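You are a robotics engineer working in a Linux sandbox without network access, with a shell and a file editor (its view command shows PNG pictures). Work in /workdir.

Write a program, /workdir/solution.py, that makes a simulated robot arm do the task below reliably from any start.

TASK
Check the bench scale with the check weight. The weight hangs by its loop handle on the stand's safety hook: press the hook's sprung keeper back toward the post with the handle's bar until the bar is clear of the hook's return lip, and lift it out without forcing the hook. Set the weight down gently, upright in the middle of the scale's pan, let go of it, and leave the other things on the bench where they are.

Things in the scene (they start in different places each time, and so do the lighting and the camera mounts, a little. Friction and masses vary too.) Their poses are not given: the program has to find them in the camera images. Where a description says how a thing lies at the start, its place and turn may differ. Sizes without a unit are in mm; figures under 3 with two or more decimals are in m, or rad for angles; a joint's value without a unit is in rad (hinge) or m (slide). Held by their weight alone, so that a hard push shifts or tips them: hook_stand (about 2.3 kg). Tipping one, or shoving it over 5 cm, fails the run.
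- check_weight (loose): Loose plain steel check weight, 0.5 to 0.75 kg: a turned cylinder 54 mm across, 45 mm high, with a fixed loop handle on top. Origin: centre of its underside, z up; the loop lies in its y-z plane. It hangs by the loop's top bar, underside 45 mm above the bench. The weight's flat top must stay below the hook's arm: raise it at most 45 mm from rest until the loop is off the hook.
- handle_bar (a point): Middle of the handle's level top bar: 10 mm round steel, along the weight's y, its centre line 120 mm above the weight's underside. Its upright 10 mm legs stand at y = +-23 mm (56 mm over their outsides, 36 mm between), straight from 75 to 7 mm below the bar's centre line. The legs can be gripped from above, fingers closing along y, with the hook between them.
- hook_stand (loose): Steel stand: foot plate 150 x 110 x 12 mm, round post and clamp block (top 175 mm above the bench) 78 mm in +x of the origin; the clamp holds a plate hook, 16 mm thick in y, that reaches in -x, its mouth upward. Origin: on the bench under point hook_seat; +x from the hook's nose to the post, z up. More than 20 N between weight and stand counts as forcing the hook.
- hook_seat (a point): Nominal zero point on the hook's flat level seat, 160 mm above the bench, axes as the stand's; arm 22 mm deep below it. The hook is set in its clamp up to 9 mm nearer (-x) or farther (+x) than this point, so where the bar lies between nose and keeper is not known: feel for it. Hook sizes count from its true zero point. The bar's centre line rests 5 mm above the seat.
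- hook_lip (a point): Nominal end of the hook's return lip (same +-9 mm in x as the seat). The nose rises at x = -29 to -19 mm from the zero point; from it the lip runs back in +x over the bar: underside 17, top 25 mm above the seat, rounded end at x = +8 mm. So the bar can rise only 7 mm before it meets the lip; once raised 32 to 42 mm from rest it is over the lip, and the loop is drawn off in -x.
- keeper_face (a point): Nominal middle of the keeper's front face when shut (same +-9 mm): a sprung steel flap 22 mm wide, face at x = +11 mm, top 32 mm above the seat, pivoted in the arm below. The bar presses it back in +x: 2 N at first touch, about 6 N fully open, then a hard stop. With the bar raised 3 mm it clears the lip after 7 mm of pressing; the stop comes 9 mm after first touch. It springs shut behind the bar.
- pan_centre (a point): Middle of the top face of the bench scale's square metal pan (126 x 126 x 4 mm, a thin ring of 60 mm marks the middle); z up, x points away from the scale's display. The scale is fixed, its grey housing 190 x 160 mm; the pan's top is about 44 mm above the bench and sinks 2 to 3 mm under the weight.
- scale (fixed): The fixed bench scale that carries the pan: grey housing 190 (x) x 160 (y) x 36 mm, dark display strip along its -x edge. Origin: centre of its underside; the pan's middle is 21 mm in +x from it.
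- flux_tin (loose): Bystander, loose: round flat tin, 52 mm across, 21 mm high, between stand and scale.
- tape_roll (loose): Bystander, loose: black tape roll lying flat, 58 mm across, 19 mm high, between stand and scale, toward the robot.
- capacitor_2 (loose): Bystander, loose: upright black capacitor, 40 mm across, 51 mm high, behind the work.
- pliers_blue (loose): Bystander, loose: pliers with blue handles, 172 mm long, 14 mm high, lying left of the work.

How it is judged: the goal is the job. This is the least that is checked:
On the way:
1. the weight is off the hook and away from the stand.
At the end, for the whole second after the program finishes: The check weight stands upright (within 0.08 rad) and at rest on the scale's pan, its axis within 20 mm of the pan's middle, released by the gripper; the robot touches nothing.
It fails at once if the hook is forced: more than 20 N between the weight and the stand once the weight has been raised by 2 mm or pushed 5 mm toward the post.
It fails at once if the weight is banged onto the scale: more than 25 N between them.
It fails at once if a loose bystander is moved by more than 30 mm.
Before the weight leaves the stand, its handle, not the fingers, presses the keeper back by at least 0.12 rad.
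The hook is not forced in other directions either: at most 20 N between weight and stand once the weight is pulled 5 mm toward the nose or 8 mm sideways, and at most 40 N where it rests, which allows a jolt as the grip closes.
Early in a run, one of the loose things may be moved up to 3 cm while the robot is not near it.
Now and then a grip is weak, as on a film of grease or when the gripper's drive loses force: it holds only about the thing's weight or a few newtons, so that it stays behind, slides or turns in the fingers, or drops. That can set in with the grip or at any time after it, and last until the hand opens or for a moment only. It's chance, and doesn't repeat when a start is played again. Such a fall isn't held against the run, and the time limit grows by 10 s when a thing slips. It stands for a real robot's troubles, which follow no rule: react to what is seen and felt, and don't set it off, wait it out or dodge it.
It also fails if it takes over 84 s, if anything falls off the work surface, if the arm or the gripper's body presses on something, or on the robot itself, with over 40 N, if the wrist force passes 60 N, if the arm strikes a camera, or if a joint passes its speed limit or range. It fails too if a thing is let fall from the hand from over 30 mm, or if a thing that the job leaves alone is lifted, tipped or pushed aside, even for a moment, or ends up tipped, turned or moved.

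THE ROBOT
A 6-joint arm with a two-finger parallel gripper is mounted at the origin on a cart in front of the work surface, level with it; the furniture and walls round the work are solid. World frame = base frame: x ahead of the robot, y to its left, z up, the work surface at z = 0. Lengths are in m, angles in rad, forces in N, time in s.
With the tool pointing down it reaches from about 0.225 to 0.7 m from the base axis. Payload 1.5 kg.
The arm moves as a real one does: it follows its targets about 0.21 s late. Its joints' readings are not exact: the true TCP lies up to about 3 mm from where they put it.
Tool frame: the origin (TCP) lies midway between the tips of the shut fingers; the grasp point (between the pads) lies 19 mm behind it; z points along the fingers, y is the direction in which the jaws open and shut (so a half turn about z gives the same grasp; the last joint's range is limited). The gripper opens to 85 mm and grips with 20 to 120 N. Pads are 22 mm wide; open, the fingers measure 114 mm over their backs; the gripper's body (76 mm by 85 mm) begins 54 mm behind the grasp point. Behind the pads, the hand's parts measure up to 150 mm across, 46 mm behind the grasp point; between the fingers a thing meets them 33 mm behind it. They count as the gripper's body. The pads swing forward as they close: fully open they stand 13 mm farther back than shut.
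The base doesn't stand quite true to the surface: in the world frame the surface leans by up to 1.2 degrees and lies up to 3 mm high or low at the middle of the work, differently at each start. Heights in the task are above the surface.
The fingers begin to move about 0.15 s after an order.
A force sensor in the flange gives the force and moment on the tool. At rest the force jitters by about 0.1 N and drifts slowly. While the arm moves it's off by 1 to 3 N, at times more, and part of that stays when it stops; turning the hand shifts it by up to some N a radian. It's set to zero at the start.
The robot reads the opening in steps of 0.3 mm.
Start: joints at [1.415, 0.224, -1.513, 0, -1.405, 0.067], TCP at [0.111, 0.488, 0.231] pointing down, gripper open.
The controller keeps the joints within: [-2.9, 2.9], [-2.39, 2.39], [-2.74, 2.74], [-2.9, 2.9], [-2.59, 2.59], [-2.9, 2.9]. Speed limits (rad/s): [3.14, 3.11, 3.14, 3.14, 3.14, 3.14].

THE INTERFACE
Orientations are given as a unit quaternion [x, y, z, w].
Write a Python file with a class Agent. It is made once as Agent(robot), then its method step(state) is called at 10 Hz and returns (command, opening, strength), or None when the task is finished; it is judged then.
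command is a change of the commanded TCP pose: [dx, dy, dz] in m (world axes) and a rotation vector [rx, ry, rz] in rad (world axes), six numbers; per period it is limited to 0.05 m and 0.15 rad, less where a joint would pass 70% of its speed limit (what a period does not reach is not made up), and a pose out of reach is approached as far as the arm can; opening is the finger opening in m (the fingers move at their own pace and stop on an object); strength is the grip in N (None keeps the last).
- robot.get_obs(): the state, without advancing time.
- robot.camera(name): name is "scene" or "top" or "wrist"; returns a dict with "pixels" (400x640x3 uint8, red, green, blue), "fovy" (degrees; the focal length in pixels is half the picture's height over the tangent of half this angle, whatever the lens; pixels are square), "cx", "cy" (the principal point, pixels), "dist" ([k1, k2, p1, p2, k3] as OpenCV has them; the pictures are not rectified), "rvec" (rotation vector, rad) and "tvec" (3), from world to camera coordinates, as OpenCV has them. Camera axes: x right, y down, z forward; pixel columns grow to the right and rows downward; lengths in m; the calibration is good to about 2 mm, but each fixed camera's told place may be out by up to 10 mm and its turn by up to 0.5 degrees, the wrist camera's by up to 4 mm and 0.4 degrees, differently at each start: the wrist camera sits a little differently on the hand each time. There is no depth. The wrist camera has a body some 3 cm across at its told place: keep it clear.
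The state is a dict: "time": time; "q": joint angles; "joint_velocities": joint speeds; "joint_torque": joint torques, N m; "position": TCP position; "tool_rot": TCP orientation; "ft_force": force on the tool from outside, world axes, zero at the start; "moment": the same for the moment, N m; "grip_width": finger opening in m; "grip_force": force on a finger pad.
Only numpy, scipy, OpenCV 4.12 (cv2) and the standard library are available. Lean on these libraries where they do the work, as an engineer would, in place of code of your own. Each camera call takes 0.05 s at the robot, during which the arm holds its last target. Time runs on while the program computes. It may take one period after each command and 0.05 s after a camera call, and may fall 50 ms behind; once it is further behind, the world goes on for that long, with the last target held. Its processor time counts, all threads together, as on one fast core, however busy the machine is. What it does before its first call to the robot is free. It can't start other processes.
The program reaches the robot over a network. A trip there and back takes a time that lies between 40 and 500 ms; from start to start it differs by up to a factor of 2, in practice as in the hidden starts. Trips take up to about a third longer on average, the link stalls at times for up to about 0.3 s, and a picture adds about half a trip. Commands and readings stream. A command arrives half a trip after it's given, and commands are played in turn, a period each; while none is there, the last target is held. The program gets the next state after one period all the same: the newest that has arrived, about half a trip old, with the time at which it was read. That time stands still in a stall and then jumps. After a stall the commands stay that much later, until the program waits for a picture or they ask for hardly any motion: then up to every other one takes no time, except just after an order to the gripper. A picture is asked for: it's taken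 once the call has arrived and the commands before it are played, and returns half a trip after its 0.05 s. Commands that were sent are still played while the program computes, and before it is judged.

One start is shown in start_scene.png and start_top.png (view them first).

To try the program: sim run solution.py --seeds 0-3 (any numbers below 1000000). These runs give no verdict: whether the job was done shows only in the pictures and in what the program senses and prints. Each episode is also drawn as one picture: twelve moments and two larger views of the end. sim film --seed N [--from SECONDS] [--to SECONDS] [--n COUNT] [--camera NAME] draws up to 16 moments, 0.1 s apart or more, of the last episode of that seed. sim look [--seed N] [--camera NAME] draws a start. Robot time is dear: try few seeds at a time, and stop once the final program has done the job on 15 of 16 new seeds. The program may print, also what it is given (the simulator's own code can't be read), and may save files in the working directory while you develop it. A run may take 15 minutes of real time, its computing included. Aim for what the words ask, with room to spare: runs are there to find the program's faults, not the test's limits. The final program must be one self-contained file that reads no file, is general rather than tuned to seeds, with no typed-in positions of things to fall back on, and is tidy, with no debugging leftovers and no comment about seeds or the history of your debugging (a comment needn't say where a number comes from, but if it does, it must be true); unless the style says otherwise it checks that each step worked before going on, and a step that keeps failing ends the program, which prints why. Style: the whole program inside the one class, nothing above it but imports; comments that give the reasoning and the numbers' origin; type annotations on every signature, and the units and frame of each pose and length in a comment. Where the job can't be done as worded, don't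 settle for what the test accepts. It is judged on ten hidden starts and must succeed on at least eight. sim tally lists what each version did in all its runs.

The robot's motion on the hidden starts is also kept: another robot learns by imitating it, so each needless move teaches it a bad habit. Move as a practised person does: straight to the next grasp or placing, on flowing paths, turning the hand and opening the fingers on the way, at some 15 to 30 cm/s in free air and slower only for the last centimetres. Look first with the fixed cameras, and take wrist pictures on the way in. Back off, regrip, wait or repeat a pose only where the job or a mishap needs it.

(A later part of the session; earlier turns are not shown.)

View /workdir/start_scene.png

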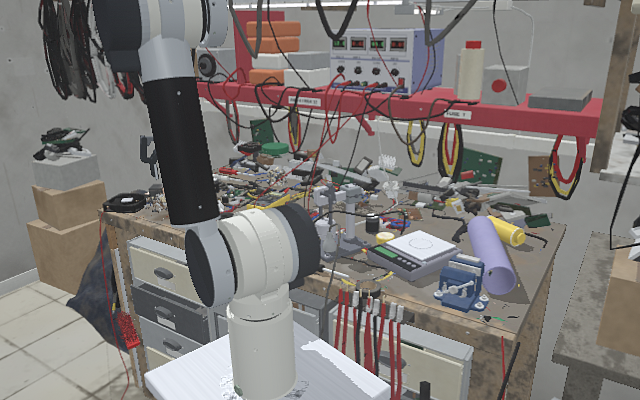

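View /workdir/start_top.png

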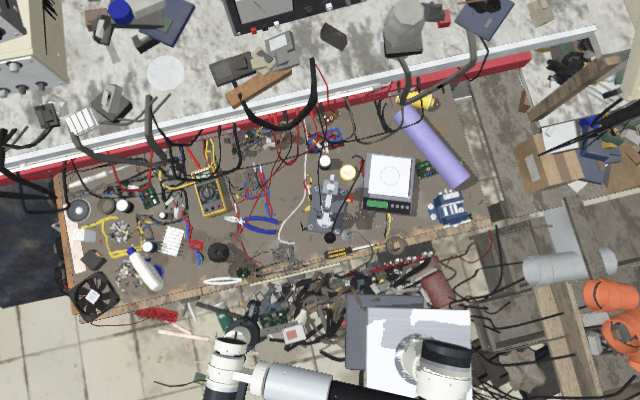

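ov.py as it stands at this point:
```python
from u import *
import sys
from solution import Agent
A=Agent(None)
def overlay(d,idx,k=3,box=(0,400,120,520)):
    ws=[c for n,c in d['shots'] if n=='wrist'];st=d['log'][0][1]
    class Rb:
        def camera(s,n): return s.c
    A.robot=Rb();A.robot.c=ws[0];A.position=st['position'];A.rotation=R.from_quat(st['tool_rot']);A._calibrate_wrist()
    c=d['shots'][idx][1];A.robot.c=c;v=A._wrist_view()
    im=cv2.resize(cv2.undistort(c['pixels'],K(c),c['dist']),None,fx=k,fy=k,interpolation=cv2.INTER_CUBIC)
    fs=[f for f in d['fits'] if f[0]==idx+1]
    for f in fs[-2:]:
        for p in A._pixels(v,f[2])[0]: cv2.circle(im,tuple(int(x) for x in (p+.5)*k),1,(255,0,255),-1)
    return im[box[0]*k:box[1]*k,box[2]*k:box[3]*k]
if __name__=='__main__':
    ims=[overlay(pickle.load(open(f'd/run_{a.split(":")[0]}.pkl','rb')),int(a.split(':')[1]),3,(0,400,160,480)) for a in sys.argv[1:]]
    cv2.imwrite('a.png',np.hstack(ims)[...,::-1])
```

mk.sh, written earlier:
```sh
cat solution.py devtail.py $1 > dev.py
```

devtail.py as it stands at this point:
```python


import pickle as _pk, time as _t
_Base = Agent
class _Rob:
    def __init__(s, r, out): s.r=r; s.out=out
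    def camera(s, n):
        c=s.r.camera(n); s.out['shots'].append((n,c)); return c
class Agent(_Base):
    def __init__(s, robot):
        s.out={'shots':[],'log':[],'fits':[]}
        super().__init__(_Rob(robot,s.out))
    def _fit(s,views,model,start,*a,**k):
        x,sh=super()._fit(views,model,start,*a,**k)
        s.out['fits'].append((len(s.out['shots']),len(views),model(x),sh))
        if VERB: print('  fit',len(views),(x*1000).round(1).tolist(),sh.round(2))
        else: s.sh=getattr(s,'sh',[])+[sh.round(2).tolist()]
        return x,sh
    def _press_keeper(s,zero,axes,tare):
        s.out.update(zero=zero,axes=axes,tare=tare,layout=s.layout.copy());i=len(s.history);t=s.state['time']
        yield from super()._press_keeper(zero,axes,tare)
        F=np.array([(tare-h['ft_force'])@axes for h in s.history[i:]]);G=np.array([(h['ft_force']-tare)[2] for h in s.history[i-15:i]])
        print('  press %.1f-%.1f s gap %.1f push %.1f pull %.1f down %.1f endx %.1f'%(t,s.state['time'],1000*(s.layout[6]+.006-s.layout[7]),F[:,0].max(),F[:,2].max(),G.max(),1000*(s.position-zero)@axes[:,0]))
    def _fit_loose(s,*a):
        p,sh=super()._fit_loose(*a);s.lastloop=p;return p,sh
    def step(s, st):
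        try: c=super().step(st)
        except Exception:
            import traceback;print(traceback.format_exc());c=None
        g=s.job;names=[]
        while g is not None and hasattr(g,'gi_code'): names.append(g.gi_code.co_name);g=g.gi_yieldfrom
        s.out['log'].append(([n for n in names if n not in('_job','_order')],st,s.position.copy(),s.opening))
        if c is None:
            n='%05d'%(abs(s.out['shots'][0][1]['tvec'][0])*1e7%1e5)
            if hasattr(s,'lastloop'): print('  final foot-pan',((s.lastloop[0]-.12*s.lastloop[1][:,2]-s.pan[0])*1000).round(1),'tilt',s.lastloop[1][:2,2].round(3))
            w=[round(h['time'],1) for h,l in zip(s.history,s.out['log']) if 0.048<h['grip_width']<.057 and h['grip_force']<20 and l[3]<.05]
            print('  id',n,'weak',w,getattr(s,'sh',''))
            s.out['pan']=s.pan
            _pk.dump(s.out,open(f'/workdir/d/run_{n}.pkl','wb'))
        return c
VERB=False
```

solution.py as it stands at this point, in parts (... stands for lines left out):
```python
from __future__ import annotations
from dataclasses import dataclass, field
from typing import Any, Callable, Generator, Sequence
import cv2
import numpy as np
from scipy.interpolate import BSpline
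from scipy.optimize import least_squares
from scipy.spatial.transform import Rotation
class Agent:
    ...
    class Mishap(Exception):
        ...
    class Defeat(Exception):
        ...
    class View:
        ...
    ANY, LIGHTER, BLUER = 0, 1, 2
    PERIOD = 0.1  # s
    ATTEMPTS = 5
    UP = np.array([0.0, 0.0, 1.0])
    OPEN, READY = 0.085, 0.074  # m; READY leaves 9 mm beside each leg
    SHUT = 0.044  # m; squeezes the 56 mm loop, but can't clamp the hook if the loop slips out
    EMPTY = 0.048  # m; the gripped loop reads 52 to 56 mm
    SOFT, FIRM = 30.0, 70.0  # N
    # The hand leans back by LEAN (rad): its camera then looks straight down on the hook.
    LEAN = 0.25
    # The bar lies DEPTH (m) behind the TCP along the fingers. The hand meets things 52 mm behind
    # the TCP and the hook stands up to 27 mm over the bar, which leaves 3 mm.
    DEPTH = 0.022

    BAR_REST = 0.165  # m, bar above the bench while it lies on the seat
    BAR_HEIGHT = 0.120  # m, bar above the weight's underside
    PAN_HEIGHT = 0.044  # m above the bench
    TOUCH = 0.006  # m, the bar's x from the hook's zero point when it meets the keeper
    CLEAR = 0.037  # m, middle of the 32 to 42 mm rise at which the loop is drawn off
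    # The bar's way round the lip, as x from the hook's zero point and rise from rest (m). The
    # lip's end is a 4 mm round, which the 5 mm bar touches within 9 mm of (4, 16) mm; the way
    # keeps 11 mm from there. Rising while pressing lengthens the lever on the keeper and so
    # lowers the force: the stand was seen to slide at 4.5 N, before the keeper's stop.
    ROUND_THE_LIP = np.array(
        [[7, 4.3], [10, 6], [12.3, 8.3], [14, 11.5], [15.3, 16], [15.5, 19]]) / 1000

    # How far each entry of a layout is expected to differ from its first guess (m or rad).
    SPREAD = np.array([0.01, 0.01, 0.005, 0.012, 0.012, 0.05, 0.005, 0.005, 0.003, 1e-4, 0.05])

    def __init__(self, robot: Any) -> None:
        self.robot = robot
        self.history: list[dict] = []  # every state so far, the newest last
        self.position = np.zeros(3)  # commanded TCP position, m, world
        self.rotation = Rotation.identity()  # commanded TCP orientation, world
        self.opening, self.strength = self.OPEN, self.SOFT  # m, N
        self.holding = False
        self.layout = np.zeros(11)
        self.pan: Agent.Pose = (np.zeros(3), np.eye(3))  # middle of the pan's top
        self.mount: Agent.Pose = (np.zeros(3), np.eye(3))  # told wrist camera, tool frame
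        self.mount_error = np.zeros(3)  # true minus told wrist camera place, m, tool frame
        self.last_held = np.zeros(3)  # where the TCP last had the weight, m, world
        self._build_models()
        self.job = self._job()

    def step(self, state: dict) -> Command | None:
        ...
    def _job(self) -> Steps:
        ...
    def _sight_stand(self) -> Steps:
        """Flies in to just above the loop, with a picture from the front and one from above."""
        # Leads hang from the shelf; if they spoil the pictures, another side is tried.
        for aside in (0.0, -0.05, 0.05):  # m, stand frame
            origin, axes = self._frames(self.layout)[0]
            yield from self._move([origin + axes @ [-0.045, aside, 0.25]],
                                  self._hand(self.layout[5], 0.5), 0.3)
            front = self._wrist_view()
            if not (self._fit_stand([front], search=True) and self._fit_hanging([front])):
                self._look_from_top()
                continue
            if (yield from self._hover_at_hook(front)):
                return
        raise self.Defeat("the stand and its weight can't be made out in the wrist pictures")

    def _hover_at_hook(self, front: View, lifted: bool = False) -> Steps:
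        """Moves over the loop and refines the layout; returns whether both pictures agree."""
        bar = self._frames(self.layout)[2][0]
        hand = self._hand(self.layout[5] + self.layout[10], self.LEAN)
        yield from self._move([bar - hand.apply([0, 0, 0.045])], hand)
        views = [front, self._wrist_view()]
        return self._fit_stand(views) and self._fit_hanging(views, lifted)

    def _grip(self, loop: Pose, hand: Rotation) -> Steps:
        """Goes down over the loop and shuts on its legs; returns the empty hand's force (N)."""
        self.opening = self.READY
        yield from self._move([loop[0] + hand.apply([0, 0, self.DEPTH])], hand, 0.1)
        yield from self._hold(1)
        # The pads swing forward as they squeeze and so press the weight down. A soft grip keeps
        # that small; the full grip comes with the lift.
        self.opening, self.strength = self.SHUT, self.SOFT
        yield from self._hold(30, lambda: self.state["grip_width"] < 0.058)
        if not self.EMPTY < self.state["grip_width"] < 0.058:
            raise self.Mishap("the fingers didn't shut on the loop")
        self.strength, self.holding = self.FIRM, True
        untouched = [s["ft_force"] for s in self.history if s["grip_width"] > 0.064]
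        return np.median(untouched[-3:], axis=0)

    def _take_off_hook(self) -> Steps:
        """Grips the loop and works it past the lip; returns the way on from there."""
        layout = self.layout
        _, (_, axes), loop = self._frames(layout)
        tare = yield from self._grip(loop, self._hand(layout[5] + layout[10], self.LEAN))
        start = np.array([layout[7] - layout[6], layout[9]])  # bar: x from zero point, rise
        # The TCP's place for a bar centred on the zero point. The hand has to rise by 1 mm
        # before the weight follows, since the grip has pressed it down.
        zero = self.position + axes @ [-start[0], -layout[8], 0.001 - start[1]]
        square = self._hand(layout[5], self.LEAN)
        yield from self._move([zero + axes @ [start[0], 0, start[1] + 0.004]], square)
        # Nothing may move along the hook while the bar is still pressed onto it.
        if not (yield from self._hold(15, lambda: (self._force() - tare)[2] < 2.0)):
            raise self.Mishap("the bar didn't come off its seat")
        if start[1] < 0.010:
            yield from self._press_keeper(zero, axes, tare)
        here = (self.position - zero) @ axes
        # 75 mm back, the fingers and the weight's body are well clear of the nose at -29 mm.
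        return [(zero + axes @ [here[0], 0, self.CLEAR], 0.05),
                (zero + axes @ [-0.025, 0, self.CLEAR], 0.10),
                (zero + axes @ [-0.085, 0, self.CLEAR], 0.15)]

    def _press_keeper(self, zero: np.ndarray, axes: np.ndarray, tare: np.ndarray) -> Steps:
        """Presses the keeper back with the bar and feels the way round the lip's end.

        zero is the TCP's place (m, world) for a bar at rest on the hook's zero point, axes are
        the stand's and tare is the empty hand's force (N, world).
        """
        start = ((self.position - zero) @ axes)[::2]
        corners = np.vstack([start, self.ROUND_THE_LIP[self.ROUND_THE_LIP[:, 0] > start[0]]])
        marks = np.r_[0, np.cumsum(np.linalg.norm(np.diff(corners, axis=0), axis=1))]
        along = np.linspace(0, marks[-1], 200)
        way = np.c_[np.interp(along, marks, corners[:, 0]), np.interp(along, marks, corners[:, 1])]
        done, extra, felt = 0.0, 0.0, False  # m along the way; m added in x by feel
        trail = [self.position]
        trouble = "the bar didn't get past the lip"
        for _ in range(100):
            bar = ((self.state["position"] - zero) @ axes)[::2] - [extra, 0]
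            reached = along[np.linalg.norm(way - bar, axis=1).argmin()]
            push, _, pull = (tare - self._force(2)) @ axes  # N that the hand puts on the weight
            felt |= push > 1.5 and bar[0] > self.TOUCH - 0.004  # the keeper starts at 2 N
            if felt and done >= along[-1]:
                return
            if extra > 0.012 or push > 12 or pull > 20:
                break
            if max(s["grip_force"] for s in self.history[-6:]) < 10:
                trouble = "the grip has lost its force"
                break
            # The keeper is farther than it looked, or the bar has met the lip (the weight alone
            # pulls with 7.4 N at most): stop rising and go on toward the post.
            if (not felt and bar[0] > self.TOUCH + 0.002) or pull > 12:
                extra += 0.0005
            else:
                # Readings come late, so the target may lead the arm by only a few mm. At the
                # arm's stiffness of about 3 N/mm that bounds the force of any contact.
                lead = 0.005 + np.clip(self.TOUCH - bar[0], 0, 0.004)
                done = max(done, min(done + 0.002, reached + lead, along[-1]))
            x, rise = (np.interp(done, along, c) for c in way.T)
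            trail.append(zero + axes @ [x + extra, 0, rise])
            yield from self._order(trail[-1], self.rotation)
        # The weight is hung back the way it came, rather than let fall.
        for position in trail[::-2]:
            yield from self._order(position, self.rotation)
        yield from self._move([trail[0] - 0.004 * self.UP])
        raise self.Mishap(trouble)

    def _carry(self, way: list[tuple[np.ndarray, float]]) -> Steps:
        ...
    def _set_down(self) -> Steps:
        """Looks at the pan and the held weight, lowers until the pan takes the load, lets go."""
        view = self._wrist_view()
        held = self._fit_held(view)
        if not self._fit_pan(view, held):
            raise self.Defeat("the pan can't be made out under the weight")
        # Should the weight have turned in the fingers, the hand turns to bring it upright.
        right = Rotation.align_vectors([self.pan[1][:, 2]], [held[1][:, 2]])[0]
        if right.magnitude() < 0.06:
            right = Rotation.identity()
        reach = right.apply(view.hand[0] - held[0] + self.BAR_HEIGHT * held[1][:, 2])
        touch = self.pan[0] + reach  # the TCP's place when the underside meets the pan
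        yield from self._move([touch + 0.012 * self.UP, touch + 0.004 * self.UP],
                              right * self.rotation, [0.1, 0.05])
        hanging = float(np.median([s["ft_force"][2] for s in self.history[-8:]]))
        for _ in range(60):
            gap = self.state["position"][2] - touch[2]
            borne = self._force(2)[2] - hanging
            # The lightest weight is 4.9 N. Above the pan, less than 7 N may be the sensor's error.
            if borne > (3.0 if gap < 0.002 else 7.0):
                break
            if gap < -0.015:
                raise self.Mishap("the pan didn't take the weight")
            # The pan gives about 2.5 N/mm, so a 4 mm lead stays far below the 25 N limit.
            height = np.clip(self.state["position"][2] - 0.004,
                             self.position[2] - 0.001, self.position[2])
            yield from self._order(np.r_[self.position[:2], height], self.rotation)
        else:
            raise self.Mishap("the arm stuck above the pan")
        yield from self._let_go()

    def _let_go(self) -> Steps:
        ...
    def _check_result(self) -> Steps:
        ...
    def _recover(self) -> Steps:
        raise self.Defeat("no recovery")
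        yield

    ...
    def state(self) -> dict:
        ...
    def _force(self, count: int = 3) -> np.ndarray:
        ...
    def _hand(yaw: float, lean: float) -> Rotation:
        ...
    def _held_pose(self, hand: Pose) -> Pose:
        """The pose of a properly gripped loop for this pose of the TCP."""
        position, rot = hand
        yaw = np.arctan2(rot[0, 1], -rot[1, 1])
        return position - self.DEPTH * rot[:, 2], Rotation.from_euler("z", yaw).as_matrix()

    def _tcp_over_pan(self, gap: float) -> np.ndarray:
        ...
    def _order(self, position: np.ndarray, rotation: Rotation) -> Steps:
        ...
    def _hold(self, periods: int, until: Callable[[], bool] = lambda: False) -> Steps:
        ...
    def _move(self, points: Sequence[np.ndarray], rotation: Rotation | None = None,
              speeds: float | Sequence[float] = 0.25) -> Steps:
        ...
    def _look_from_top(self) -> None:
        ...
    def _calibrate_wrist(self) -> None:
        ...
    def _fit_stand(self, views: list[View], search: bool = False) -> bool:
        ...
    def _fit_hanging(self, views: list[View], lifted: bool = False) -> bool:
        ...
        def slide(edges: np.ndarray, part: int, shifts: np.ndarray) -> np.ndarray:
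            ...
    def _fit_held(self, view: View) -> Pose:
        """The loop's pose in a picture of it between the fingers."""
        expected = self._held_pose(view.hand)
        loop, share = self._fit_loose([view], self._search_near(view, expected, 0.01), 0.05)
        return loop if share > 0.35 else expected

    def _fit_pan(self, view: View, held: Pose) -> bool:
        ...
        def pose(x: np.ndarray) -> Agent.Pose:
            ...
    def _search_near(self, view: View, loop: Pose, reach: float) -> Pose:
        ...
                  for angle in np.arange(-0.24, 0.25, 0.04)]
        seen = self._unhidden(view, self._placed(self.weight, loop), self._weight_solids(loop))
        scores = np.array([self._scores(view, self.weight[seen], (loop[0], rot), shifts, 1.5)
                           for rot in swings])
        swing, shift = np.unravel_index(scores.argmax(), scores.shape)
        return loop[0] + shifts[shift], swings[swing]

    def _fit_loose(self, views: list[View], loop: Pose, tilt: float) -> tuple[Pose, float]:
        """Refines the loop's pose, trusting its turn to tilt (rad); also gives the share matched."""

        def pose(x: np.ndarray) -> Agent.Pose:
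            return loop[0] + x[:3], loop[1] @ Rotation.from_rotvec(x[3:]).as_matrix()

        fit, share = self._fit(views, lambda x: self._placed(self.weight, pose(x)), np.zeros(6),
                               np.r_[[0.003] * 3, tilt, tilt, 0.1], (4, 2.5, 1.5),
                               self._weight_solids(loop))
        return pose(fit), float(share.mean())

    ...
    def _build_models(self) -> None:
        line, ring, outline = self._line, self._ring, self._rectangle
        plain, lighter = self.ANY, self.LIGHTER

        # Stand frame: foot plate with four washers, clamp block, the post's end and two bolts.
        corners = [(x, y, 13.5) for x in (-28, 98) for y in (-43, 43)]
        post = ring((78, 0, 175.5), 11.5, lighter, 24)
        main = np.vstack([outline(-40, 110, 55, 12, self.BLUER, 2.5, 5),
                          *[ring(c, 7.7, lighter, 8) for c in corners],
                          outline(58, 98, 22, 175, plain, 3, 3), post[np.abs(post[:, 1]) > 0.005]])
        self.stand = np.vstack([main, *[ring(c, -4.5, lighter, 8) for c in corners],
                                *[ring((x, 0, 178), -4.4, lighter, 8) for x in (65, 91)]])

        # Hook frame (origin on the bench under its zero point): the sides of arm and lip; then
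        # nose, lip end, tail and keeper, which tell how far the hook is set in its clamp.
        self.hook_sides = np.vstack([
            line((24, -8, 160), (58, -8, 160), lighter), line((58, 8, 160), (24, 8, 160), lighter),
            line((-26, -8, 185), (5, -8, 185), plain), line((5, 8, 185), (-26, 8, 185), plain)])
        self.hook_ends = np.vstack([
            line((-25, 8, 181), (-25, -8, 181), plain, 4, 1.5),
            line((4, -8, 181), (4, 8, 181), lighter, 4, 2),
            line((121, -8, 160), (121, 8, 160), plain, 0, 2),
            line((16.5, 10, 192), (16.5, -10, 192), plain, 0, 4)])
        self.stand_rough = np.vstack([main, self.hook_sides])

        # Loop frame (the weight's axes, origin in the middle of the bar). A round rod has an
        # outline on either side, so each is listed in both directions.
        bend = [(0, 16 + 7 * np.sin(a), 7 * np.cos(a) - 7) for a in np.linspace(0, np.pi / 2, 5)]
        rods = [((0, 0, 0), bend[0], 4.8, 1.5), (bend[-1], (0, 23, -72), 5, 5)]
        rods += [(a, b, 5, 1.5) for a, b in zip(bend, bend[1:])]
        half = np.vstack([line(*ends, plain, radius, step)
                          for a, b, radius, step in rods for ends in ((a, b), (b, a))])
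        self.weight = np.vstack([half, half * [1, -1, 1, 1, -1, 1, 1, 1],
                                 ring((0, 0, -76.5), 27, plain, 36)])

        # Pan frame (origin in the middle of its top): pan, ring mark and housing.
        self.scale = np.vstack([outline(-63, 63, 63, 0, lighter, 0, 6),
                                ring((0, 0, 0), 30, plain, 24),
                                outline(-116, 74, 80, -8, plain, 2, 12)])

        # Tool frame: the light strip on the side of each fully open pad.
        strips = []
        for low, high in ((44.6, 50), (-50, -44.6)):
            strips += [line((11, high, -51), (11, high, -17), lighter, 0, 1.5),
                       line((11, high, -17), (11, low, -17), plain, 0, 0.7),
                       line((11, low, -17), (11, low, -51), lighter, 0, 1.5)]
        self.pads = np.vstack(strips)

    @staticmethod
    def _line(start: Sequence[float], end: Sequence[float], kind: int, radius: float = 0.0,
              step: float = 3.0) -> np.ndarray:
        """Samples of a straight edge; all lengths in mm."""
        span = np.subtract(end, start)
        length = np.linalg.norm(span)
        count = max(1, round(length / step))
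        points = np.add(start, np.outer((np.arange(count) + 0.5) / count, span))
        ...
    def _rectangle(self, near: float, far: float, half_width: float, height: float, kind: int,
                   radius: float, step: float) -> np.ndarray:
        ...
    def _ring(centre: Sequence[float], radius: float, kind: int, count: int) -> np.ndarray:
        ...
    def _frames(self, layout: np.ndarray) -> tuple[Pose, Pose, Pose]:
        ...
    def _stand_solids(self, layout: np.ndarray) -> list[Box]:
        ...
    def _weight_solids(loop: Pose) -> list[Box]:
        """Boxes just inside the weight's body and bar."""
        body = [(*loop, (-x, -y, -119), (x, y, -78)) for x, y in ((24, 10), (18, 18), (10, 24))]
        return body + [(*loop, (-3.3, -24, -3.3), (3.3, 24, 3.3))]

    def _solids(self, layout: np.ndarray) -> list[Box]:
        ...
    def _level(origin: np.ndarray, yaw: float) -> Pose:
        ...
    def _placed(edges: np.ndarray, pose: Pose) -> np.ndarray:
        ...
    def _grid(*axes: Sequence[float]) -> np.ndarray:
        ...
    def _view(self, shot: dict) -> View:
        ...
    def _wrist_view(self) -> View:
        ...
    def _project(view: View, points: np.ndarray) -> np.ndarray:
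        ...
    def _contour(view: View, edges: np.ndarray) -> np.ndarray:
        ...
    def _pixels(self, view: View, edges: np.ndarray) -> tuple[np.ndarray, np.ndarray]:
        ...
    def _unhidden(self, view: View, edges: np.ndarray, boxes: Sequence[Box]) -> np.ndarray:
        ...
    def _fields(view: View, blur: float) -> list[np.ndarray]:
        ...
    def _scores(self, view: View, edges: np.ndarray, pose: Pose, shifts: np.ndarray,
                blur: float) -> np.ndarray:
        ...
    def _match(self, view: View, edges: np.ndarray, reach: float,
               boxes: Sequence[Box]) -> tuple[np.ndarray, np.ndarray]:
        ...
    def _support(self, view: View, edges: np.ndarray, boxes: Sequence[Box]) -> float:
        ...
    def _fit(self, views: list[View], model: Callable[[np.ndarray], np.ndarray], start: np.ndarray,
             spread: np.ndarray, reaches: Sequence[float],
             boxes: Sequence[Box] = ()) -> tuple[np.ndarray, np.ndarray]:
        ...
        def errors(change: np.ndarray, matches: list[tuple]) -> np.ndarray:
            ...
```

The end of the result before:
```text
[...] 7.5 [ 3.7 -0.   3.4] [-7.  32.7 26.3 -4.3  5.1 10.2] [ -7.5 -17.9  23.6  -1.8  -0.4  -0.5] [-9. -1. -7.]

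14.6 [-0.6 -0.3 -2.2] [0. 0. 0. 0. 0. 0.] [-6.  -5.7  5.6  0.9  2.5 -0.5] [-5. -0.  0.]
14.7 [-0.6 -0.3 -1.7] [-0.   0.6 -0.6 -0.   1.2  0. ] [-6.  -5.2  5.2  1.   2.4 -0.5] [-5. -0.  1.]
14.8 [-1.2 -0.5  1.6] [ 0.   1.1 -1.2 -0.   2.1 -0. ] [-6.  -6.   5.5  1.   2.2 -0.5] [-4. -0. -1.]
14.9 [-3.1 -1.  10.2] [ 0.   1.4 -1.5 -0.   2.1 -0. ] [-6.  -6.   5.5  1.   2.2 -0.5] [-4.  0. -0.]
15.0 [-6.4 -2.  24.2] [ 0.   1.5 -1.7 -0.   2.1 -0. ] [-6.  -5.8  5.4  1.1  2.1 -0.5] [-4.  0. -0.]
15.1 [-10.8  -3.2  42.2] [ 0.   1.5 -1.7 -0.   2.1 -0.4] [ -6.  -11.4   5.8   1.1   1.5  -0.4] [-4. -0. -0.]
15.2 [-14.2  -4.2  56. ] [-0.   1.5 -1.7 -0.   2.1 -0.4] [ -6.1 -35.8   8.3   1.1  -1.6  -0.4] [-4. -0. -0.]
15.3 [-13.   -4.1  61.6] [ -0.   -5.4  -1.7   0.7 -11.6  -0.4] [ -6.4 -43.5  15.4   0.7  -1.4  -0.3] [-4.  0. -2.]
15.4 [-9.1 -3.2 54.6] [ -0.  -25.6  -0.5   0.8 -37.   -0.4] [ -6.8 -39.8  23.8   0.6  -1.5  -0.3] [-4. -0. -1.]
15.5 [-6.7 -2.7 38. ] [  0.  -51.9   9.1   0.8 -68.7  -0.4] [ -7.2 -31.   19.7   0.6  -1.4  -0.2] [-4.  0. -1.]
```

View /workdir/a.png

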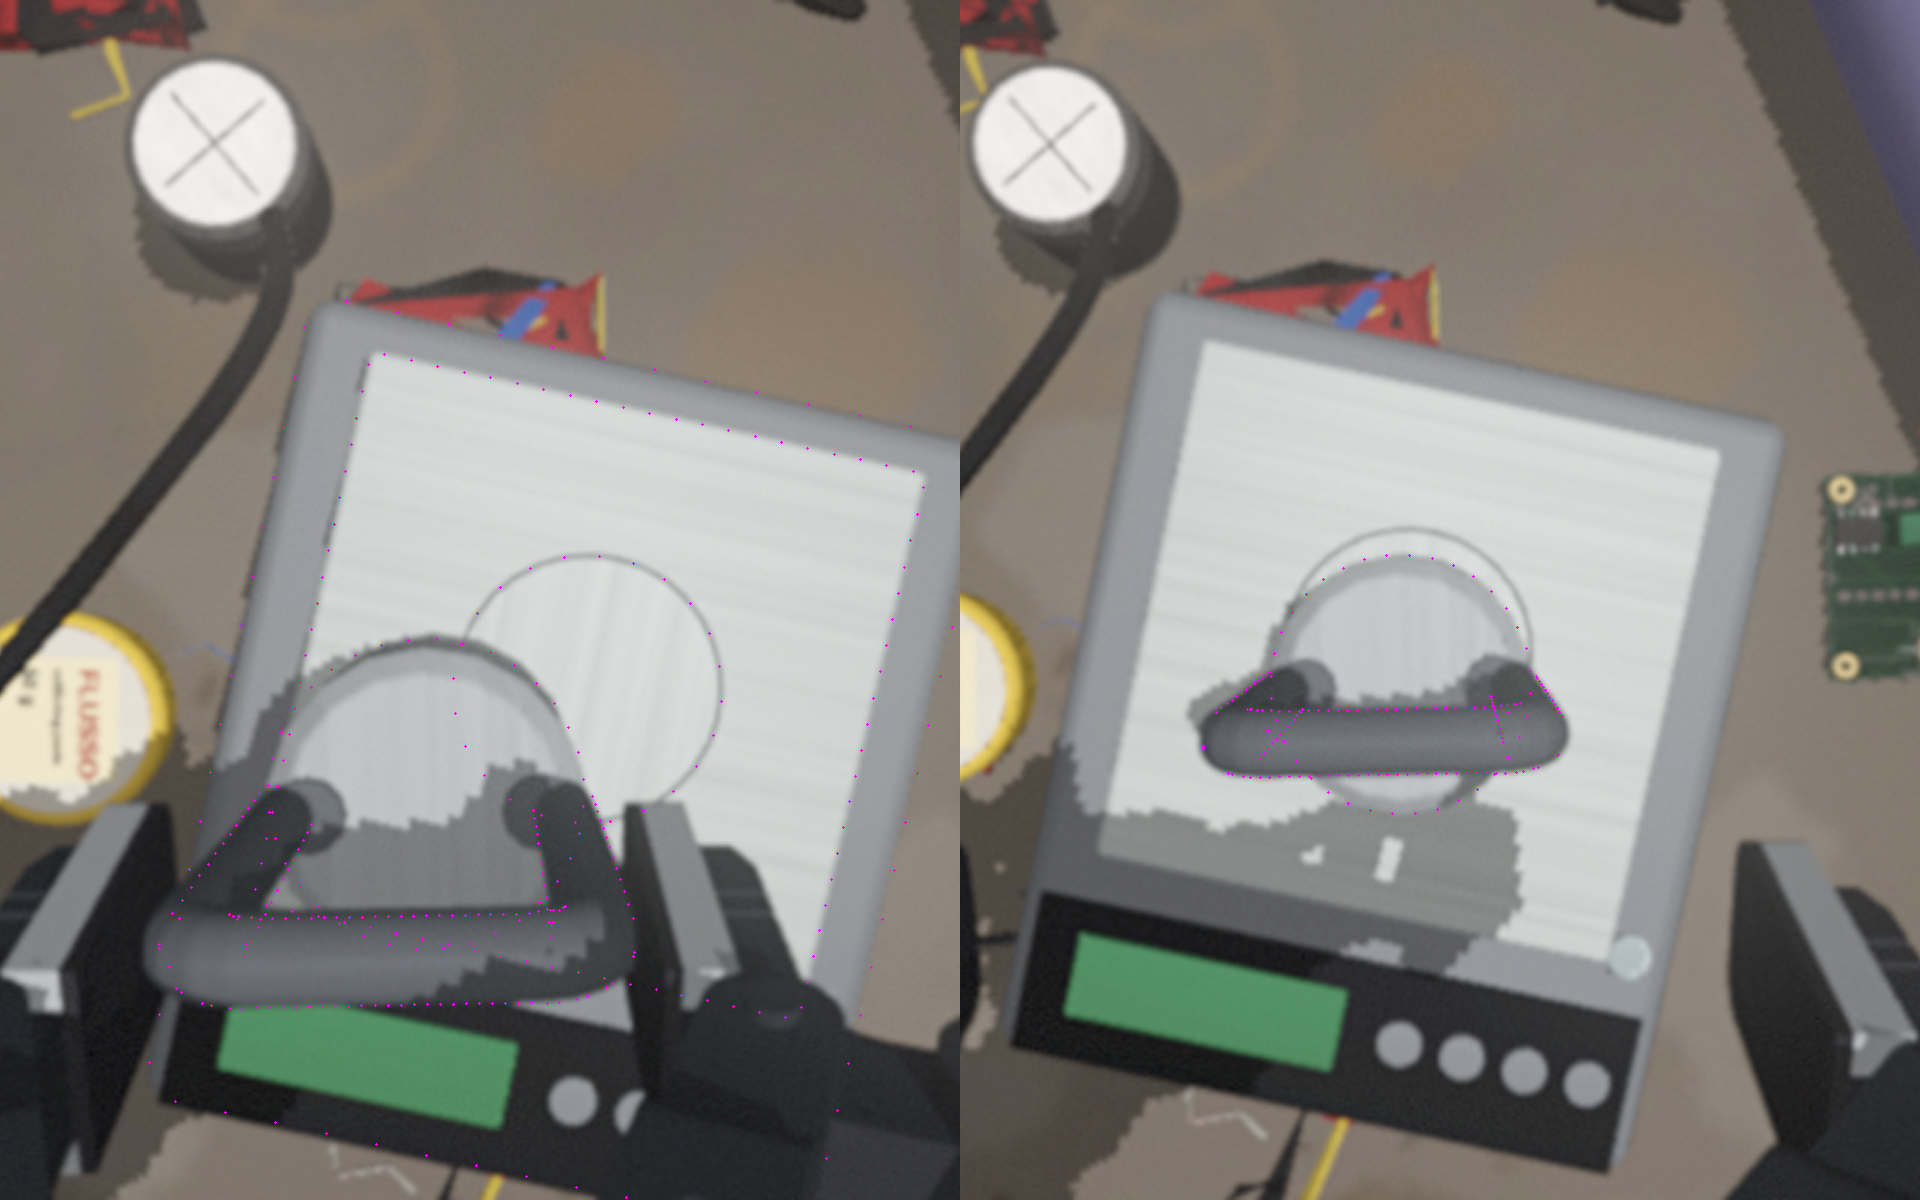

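```bash
cd /workdir; python3 - <<'E'
s=open('solution.py').read()
def rep(a,b):
    global s
    assert s.count(a)==1,a
    s=s.replace(a,b)
rep('''        bend = [(0, 16 + 7 * np.sin(a), 7 * np.cos(a) - 7) for a in np.linspace(0, np.pi / 2, 5)]
''','''        # From above, most of the loop's end is drawn by the last few degrees of the bend.
        angles = np.radians([0, 15, 30, 42, 54, 63, 70, 75, 79, 82, 85, 87, 89, 90])
        bend = [(0, 16 + 7 * np.sin(a), 7 * np.cos(a) - 7) for a in angles]
''')
rep('''        return body + [(*loop, (-3.3, -24, -3.3), (3.3, 24, 3.3))]''','''        return body + [(*loop, (-4.2, -22, -2), (4.2, 22, 2)), (*loop, (-3, -25, -8), (3, -18, 0)),
                       (*loop, (-3, 18, -8), (3, 25, 0))]''')
rep('''        # The pads swing forward as they squeeze and so press the weight down. A soft grip keeps
        # that small; the full grip comes with the lift.''','''        # The pads swing forward as they squeeze and so press the weight down. A soft grip keeps
        # that small; the full grip comes once the weight is lifted.''')
rep("self.strength, self.holding = self.FIRM, True","self.holding = True")
rep('''        yield from self._move([zero + axes @ [start[0], 0, start[1] + 0.004]], square)
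        # Nothing may move along the hook while the bar is still pressed onto it.
        if not (yield from self._hold(15, lambda: (self._force() - tare)[2] < 2.0)):
            raise self.Mishap("the bar didn't come off its seat")
''','''        # The joints stick for the first 4 or 5 mm after turning back, so the lift asks for 6 of
        # the 7 mm there are. The bar mustn't be dragged along while it is pressed onto the seat.
        for nudge in ([0.001, 0, 0.006], [0.003, 0, 0.0075]):
            yield from self._move([zero + axes @ np.add([start[0], 0, start[1]], nudge)], square)
            if (yield from self._hold(10, lambda: (self._force(2) - tare)[2] < 2.0)):
                break
        else:
            raise self.Mishap("the bar didn't come off its seat")
        self.strength = self.FIRM
''')
rep('''        start = ((self.position - zero) @ axes)[::2]
        corners = np.vstack([start, self.ROUND_THE_LIP[self.ROUND_THE_LIP[:, 0] > start[0]]])
''','''        start = ((self.position - zero) @ axes)[::2]
        ahead = self.ROUND_THE_LIP[self.ROUND_THE_LIP[:, 0] > start[0] + 0.002]
        corners = np.vstack([start, ahead])
''')
rep('''                lead = 0.005 + np.clip(self.TOUCH - bar[0], 0, 0.004)
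''','''                lead = 0.005 + np.clip(self.TOUCH - bar[0], 0, 0.004)
                if len(trail) > 6 and np.linalg.norm(trail[-1] - trail[-6]) < 0.001:
                    lead += 0.002  # a joint sticks
''')
rep("arm's stiffness of about 3 N/mm that bounds","stiffness of arm and grip, some 3 N/mm, that bounds")
rep("[[7, 4.3], [10, 6],","[[7, 4.5], [10, 6],")
open('solution.py','w').write(s)
E
cat > t6.py <<'E'
from ov import *
for f in sorted(glob.glob('d/exp_*'))+['d/run_92788.pkl']:
    d=pickle.load(open(f,'rb'))
    class Rb:
        def camera(s,n): return s.c
    A.robot=Rb();st=d['log'][0][1];A.position=st['position'];A.rotation=R.from_quat(st['tool_rot'])
    A.robot.c=d['w0'] if 'w0' in d else d['shots'][1][1];A._calibrate_wrist()
    for c in ([d['u'],d['c']] if 'w0' in d else [d['shots'][4][1]]):
        A.robot.c=c;v=A._wrist_view();e=A._held_pose(v.hand)
        for st in (e,A._search_near(v,e,.01)):
            p,sh=A._fit_loose([v],st,.05);print(f,(1000*(st[0]-e[0])@e[1]).round(1),(1000*(p[0]-e[0])@e[1]).round(1),R.from_matrix(e[1].T@p[1]).as_rotvec().round(3),round(sh,2))
E
python3 t6.py
```

```text
d/exp_25147.pkl [0. 0. 0.] [-0.3 -0.5 -3.2] [ 0.009 -0.01  -0.028] 0.55
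d/exp_25147.pkl [ 0.  0. -4.] [-0.3  0.2 -4.8] [ 0.004 -0.012  0.012] 0.67
d/exp_25147.pkl [0. 0. 0.] [0.4 0.7 0.4] [-0.002 -0.003  0.048] 0.53
d/exp_25147.pkl [ 0.  0. -4.] [-0.2  0.1 -4.6] [ 0.002 -0.008  0.01 ] 0.7
d/exp_66172.pkl [0. 0. 0.] [-0.5 -0.5 -3. ] [ 0.01  -0.008 -0.02 ] 0.64
d/exp_66172.pkl [ 0.  0. -4.] [-0.4 -0.1 -4.9] [ 0.006 -0.008 -0.005] 0.61
d/exp_66172.pkl [0. 0. 0.] [-1.1 -0.  -4. ] [ 0.005 -0.018 -0.005] 0.61
d/exp_66172.pkl [ 0.  0. -4.] [-0.8  0.2 -6.5] [ 0.003 -0.012  0.003] 0.74
d/exp_92788.pkl [0. 0. 0.] [-0.4  0.4 -3.9] [-0.008  0.001  0.003] 0.57
d/exp_92788.pkl [ 0.  0. -4.] [-0.3  0.5 -4. ] [-0.008  0.     0.02 ] 0.64
d/exp_92788.pkl [0. 0. 0.] [-0.6  0.5 -3.6] [-0.016 -0.006 -0.005] 0.74
d/exp_92788.pkl [ 0.  0. -4.] [ 0.3  0.4 -2.7] [-0.011  0.007  0.016] 0.68
d/run_92788.pkl [0. 0. 0.] [-0.1  0.2 -1.3] [-0.014  0.016  0.022] 0.77
d/run_92788.pkl [-3.1 -0.6 -8. ] [-3.  -0.4 -8.5] [-0.008 -0.04   0.019] 0.65
```

```bash
cd /workdir; cat > ed.py <<'E'
s=open('solution.py').read()
def rep(a,b):
    global s
    assert s.count(a)==1,a
    s=s.replace(a,b)
    open('solution.py','w').write(s)
E
python3 - <<'E'
from ed import rep
rep('''        loop, share = self._fit_loose([view], self._search_near(view, expected, 0.01), 0.05)
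        return loop if share > 0.35 else expected
''','''        loop, share = self._fit_loose([view], expected, 0.03)
        if share < 0.55:  # it may have slid or swung
            moved, better = self._fit_loose([view], self._search_near(view, expected, 0.01), 0.05)
            if better > share + 0.1:
                loop, share = moved, better
        if share > 0.35:
            return loop
        if self._force(5)[2] - self.tare[2] > -2.5:
            raise self.Mishap("the weight is neither seen nor felt in the hand")
        return expected
''')
rep('''        return position - self.DEPTH * rot[:, 2], Rotation.from_euler("z", yaw).as_matrix()''',
'''        return self._level(position - (self.DEPTH - self.SINK) * rot[:, 2], yaw)''')
rep('''    DEPTH = 0.022
''','''    DEPTH = 0.022
    SINK = 0.001  # m by which the squeezing pads carry the loop toward the fingertips
''')
rep('''        self.holding = False
        self.layout''','''        self.holding = False
        self.tare = np.zeros(3)  # force on the empty hand just before the grip, N, world
        self.layout''')
rep("its legs; returns the empty hand's force (N).","its legs.")
rep("        return np.median(untouched[-3:], axis=0)","        self.tare = np.median(untouched[-3:], axis=0)")
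rep("        tare = yield from self._grip(","        yield from self._grip(")
rep("(self._force(2) - tare)[2] < 2.0","(self._force(2) - self.tare)[2] < 2.0")
rep("self._press_keeper(zero, axes, tare)","self._press_keeper(zero, axes)")
rep("axes: np.ndarray, tare: np.ndarray)","axes: np.ndarray)")
rep('''zero point, axes are
        the stand's and tare is the empty hand's force (N, world).''','''zero point, and axes
        are the stand's.''')
rep("(tare - self._force(2)) @ axes  # N that the hand puts on the weight","(self.tare - self._force(2)) @ axes  # N, hand on weight")
rep('''        # The TCP's place for a bar centred on the zero point. The hand has to rise by 1 mm
        # before the weight follows, since the grip has pressed it down.
        zero = self.position + axes @ [-start[0], -layout[8], 0.001 - start[1]]''','''        # The TCP's place for a bar at rest on the zero point, in the middle of the hook.
        zero = self.position + axes @ [-start[0], -layout[8], self.SINK - start[1]]''')
rep('raise self.Mishap("the arm stuck above the pan")','raise self.Defeat("the arm sticks above the pan")')
rep('''        raise self.Defeat("no recovery")
        yield
''','''        """Lets go and finds the weight; returns the loop's pose, or None if it is on the hook."""
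        yield from self._let_go()
        origin, axes = self._frames(self.layout)[0]
        near = self.last_held
        x, y, _ = (near - origin) @ axes
        if x > -0.06 and abs(y) < 0.04:
            front = yield from self._survey(origin, self.layout[5])
            if (self._fit_stand([front], search=True) and self._fit_hanging([front], lifted=True)
                    and (yield from self._hover_at_hook(front, lifted=True))):
                return None
        for reach in (0.09, 0.2):  # m; it may have bounced or rolled
            front = yield from self._survey(np.r_[near[:2], origin[2]], self.layout[5])
            loop = self._search_fallen(front, near, reach)
            if loop is None:
                continue
            if loop[1][2, 2] < 0.9:
                raise self.Defeat("the weight has toppled over")
            hand = self._free_hand(loop)
            hover = loop[0] - hand.apply([0, 0, 0.045])
            yield from self._move([np.r_[hover[:2], self.position[2]], hover], hand)
            loop, share = self._fit_loose([front, self._wrist_view()], loop, 0.02)
            if share > 0.45:
                return loop
        raise self.Defeat("the weight can't be found")

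    def _free_hand(self, loop: Pose) -> Rotation:
        """The easiest turn of the hand that grips a standing loop without touching the stand."""
        heading = np.arctan2(loop[0][1], loop[0][0])
        yaw = np.arctan2(loop[1][1, 0], loop[1][0, 0])
        turn = (yaw - heading + np.pi / 2) % np.pi - np.pi / 2
        # The last joint allows about 2 rad from the heading, with the way to the pan to spare.
        turns = [t for t in (turn, turn - np.copysign(np.pi, turn)) if abs(t) < 2.0]
        for lean in (self.LEAN, 0.0, 0.5, -0.3, 0.75, -0.6):
            for hand in (self._hand(heading + t, lean) for t in turns):
                points = loop[0] + hand.apply(self.hand_points + [0, 0, self.DEPTH])
                if self._clearance(points) > 0.006:
                    return hand
        raise self.Defeat("the weight stands too close to the stand to be gripped")

    def _clearance(self, points: np.ndarray) -> float:
        """The least distance (m) from points (m, world) to the stand's post, clamp and hook."""
        gaps = []
        for origin, rot, low, high in self._stand_solids(self.layout):
            local = (points - origin) @ rot * 1000
            gaps.append(np.linalg.norm(local - np.clip(local, low, high), axis=1).min())
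        return min(gaps) / 1000

    def _pick_up(self, loop: Pose) -> Steps:
        """Grips a standing weight; returns the way up to the height at which it is carried."""
        yield from self._grip(loop, self._free_hand(loop))
        self.strength = self.FIRM
        rise = max(self.layout[2] + self.BAR_REST + self.CLEAR - loop[0][2], 0.01)
        back = self.rotation.apply([0, 0, -1])  # the way the hand came is known to be free
        return [(self.position + 0.01 * self.UP, 0.05), (self.position + rise * back / back[2], 0.15)]
''')
rep('''            yield from self._move([origin + axes @ [-0.045, aside, 0.25]],
                                  self._hand(self.layout[5], 0.5), 0.3)
            front = self._wrist_view()
''','''            front = yield from self._survey(origin + aside * axes[:, 1], self.layout[5])
''')
rep('''    def _hover_at_hook(self''','''    def _survey(self, spot: np.ndarray, yaw: float) -> Steps:
        """Returns a wrist picture of a spot on the bench (m, world), seen along the heading yaw.

        Leaning well back keeps the camera in front of most of the hanging leads.
        """
        goal = spot + [-0.045 * np.cos(yaw), -0.045 * np.sin(yaw), 0.25]
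        way = [goal]
        rise = goal[2] - self.position[2]
        if rise > 0.04:  # the fingers are below the top of the stand, so they back out first
            way.insert(0, self.position - self.rotation.apply([0, 0, rise]))
        yield from self._move(way, self._hand(yaw, 0.5), 0.3)
        return self._wrist_view()

    def _hover_at_hook(self''')
rep('''    def _fit_loose(self''','''    def _search_fallen(self, view: View, near: np.ndarray, reach: float) -> Pose | None:
        """The loop's pose for a weight that stands or lies within reach (m) of near (m, world)."""
        origin, axes = self._frames(self.layout)[0]
        bench = near - ((near - origin) @ axes[:, 2]) * self.UP
        # It stands on the bench, the stand's foot, the tin or tape, or the scale.
        poses = [self._level(bench + (floor + self.BAR_HEIGHT) * self.UP, yaw)
                 for floor in (0.0, 0.015, self.PAN_HEIGHT) for yaw in np.arange(16) * np.pi / 16]
        for heading, roll in self._grid(np.arange(32) * np.pi / 16, np.arange(-2, 4) * np.pi / 6):
            rot = Rotation.from_euler("ZYZ", [heading, np.pi / 2, roll]).as_matrix()
            poses.append((bench + 0.027 * self.UP + 0.09 * rot[:, 2], rot))
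        shifts = self._grid(*[np.arange(-reach, reach, 0.005)] * 2, [0.0])
        tries = []
        for pose in poses:
            seen = self._unhidden(view, self._placed(self.weight_rough, pose),
                                  self._weight_solids(pose))
            scores = self._scores(view, self.weight_rough[seen], pose, shifts, 2.0)
            tries.append((scores.max(), (pose[0] + shifts[scores.argmax()], pose[1])))
        tries.sort(key=lambda t: -t[0])
        loop, share = max((self._fit_loose([view], pose, 0.05) for _, pose in tries[:8]),
                          key=lambda t: t[1])
        return loop if share > 0.45 else None

    def _fit_loose(self''')
rep('''                                 ring((0, 0, -76.5), 27, plain, 36)])
''','''                                 ring((0, 0, -76.5), 27, plain, 36)])
        rods = [((0, -18, 0), (0, 18, 0), 5, 4), ((0, 0, -78), (0, 0, -118), 27, 5)]
        rods += [((0, y, -5), (0, y, -72), 5, 8) for y in (-23, 23)]
        self.weight_rough = np.vstack([
            *[line(*ends, plain, radius, step)
              for a, b, radius, step in rods for ends in ((a, b), (b, a))],
            *[ring((0, 0, z), 27, plain, 24) for z in (-76.5, -119)]])
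''')
rep('''        self.pads = np.vstack(strips)
''','''        self.pads = np.vstack(strips)

        # Tool frame: points (m) that fill the fingers, knuckles, body and camera.
        blocks = [((-11, 11), (-52, -37), (-60, 0)), ((-11, 11), (37, 52), (-60, 0)),
                  ((-20, 20), (-75, 75), (-90, -55)), ((-38, 38), (-43, 43), (-200, -73)),
                  ((60, 95), (-10, 22), (-160, -128))]
        self.hand_points = np.vstack([
            self._grid(*[np.linspace(a, b, 2 + (b - a) // 12) for a, b in block])
            for block in blocks]) / 1000
''')
rep('''        self.holding = True
''','''        self.holding = True
''')
rep('''        self.opening = self.READY
''','''        self.opening, self.last_held = self.READY, loop[0]
''')
E
sed -i 's/def _press_keeper(s,zero,axes,tare):/def _press_keeper(s,zero,axes):\n        tare=s.tare/; s/super()._press_keeper(zero,axes,tare)/super()._press_keeper(zero,axes)/' devtail.py; sh mk.sh; sim run dev.py --seeds 0-7 | grep -v drawn
```

```text
seed 0: ran (18.98 s, 0.45 s of it while the program computed)
  peaks (forces smoothed over 0.04 s; joint_speed as a share of its limit): {'wrist_N': 9.71, 'joint_speed': 0.32}
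  printed:
      press 7.3-9.9 s gap 8.9 push 4.0 pull 9.8 down 9.9 endx 15.5
    The weight stands in the middle of the pan.
      final foot-pan [ 1.1  1.3 -4.8] tilt [-0.005 -0.006]
      id 25147 weak [] [[0.9], [0.91], [0.85], [0.85, 0.86], [0.77, 0.79], [0.69], [0.72], [0.83]]
seed 1: ran (16.23 s, 0.53 s of it while the program computed)
  peaks (forces smoothed over 0.04 s; joint_speed as a share of its limit): {'wrist_N': 7.09, 'joint_speed': 0.21}
  printed:
      press 6.4-8.0 s gap 2.0 push 4.6 pull 7.1 down 6.8 endx 15.5
    The weight stands in the middle of the pan.
      final foot-pan [-0.   1.  -4.3] tilt [0.014 0.004]
      id 92788 weak [] [[0.86], [0.86], [0.79], [0.8, 0.78], [0.72, 0.7], [0.75], [0.75], [0.83]]
seed 2: ran (18.38 s, 0.48 s of it while the program computed)
  peaks (forces smoothed over 0.04 s; joint_speed as a share of its limit): {'wrist_N': 8.61, 'joint_speed': 0.16}
  printed:
      press 7.7-9.9 s gap 7.3 push 4.5 pull 6.0 down 9.1 endx 15.5
    The weight stands in the middle of the pan.
      final foot-pan [ 0.3 -0.4 -4.4] tilt [-0.016  0.   ]
      id 66172 weak [6.9] [[0.89], [0.94], [0.9], [0.9, 0.89], [0.87, 0.79], [0.71], [0.85], [0.86]]
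seed 3: ran (17.09 s, 0.48 s of it while the program computed)
  peaks (forces smoothed over 0.04 s; joint_speed as a share of its limit): {'wrist_N': 8.07, 'joint_speed': 0.2}
  printed:
      press 7.3-9.1 s gap 3.2 push 3.9 pull 7.3 down 8.4 endx 15.5
    The weight stands in the middle of the pan.
      final foot-pan [0.6 0.2 0.1] tilt [-0.024  0.005]
      id 32618 weak [] [[0.83], [0.82], [0.83], [0.78, 0.8], [0.75, 0.73], [0.77], [0.8], [0.81]]
seed 4: ran (17.21 s, 0.56 s of it while the program computed)
  peaks (forces smoothed over 0.04 s; joint_speed as a share of its limit): {'wrist_N': 9.38, 'joint_speed': 0.18}
  printed:
      press 7.3-9.5 s gap 11.5 push 3.8 pull 7.4 down 9.4 endx 15.5
    The weight stands in the middle of the pan.
      final foot-pan [ 0.8 -0.4 -4.6] tilt [0.008 0.013]
      id 85939 weak [] [[0.81], [0.9], [0.83], [0.82, 0.91], [0.77, 0.79], [0.82], [0.81], [0.88]]
seed 5: ran (17.07 s, 0.51 s of it while the program computed)
  peaks (forces smoothed over 0.04 s; joint_speed as a share of its limit): {'wrist_N': 10.89, 'joint_speed': 0.23}
  printed:
      press 7.1-9.3 s gap 14.0 push 3.6 pull 14.3 down 8.4 endx 15.5
    The weight stands in the middle of the pan.
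      final foot-pan [ 1.  -0.2 -3.9] tilt [-0.013 -0.007]
      id 73084 weak [] [[0.78], [0.88], [0.84], [0.84, 0.84], [0.79, 0.8], [0.73], [0.82], [0.86]]
seed 6: ran (16.46 s, 0.5 s of it while the program computed)
  peaks (forces smoothed over 0.04 s; joint_speed as a share of its limit): {'wrist_N': 9.88, 'joint_speed': 0.19}
  printed:
      press 6.8-8.8 s gap 7.1 push 4.5 pull 7.7 down 11.6 endx 15.5
    The weight stands in the middle of the pan.
      final foot-pan [-0.2  0.8 -5. ] tilt [0.012 0.003]
      id 77839 weak [] [[0.79], [0.83], [0.77], [0.8, 0.83], [0.74, 0.76], [0.68], [0.81], [0.89]]
seed 7: ran (17.52 s, 0.55 s of it while the program computed)
  peaks (forces smoothed over 0.04 s; joint_speed as a share of its limit): {'wrist_N': 8.09, 'joint_speed': 0.21}
  printed:
      press 7.2-9.4 s gap 9.7 push 3.5 pull 10.6 down 8.4 endx 15.5
    The weight stands in the middle of the pan.
      final foot-pan [ 0.4  0.2 -3.2] tilt [-0.014 -0.002]
      id 13304 weak [] [[0.85], [0.87], [0.84], [0.86, 0.82], [0.76, 0.77], [0.79], [0.82], [0.78]]
8 run
```

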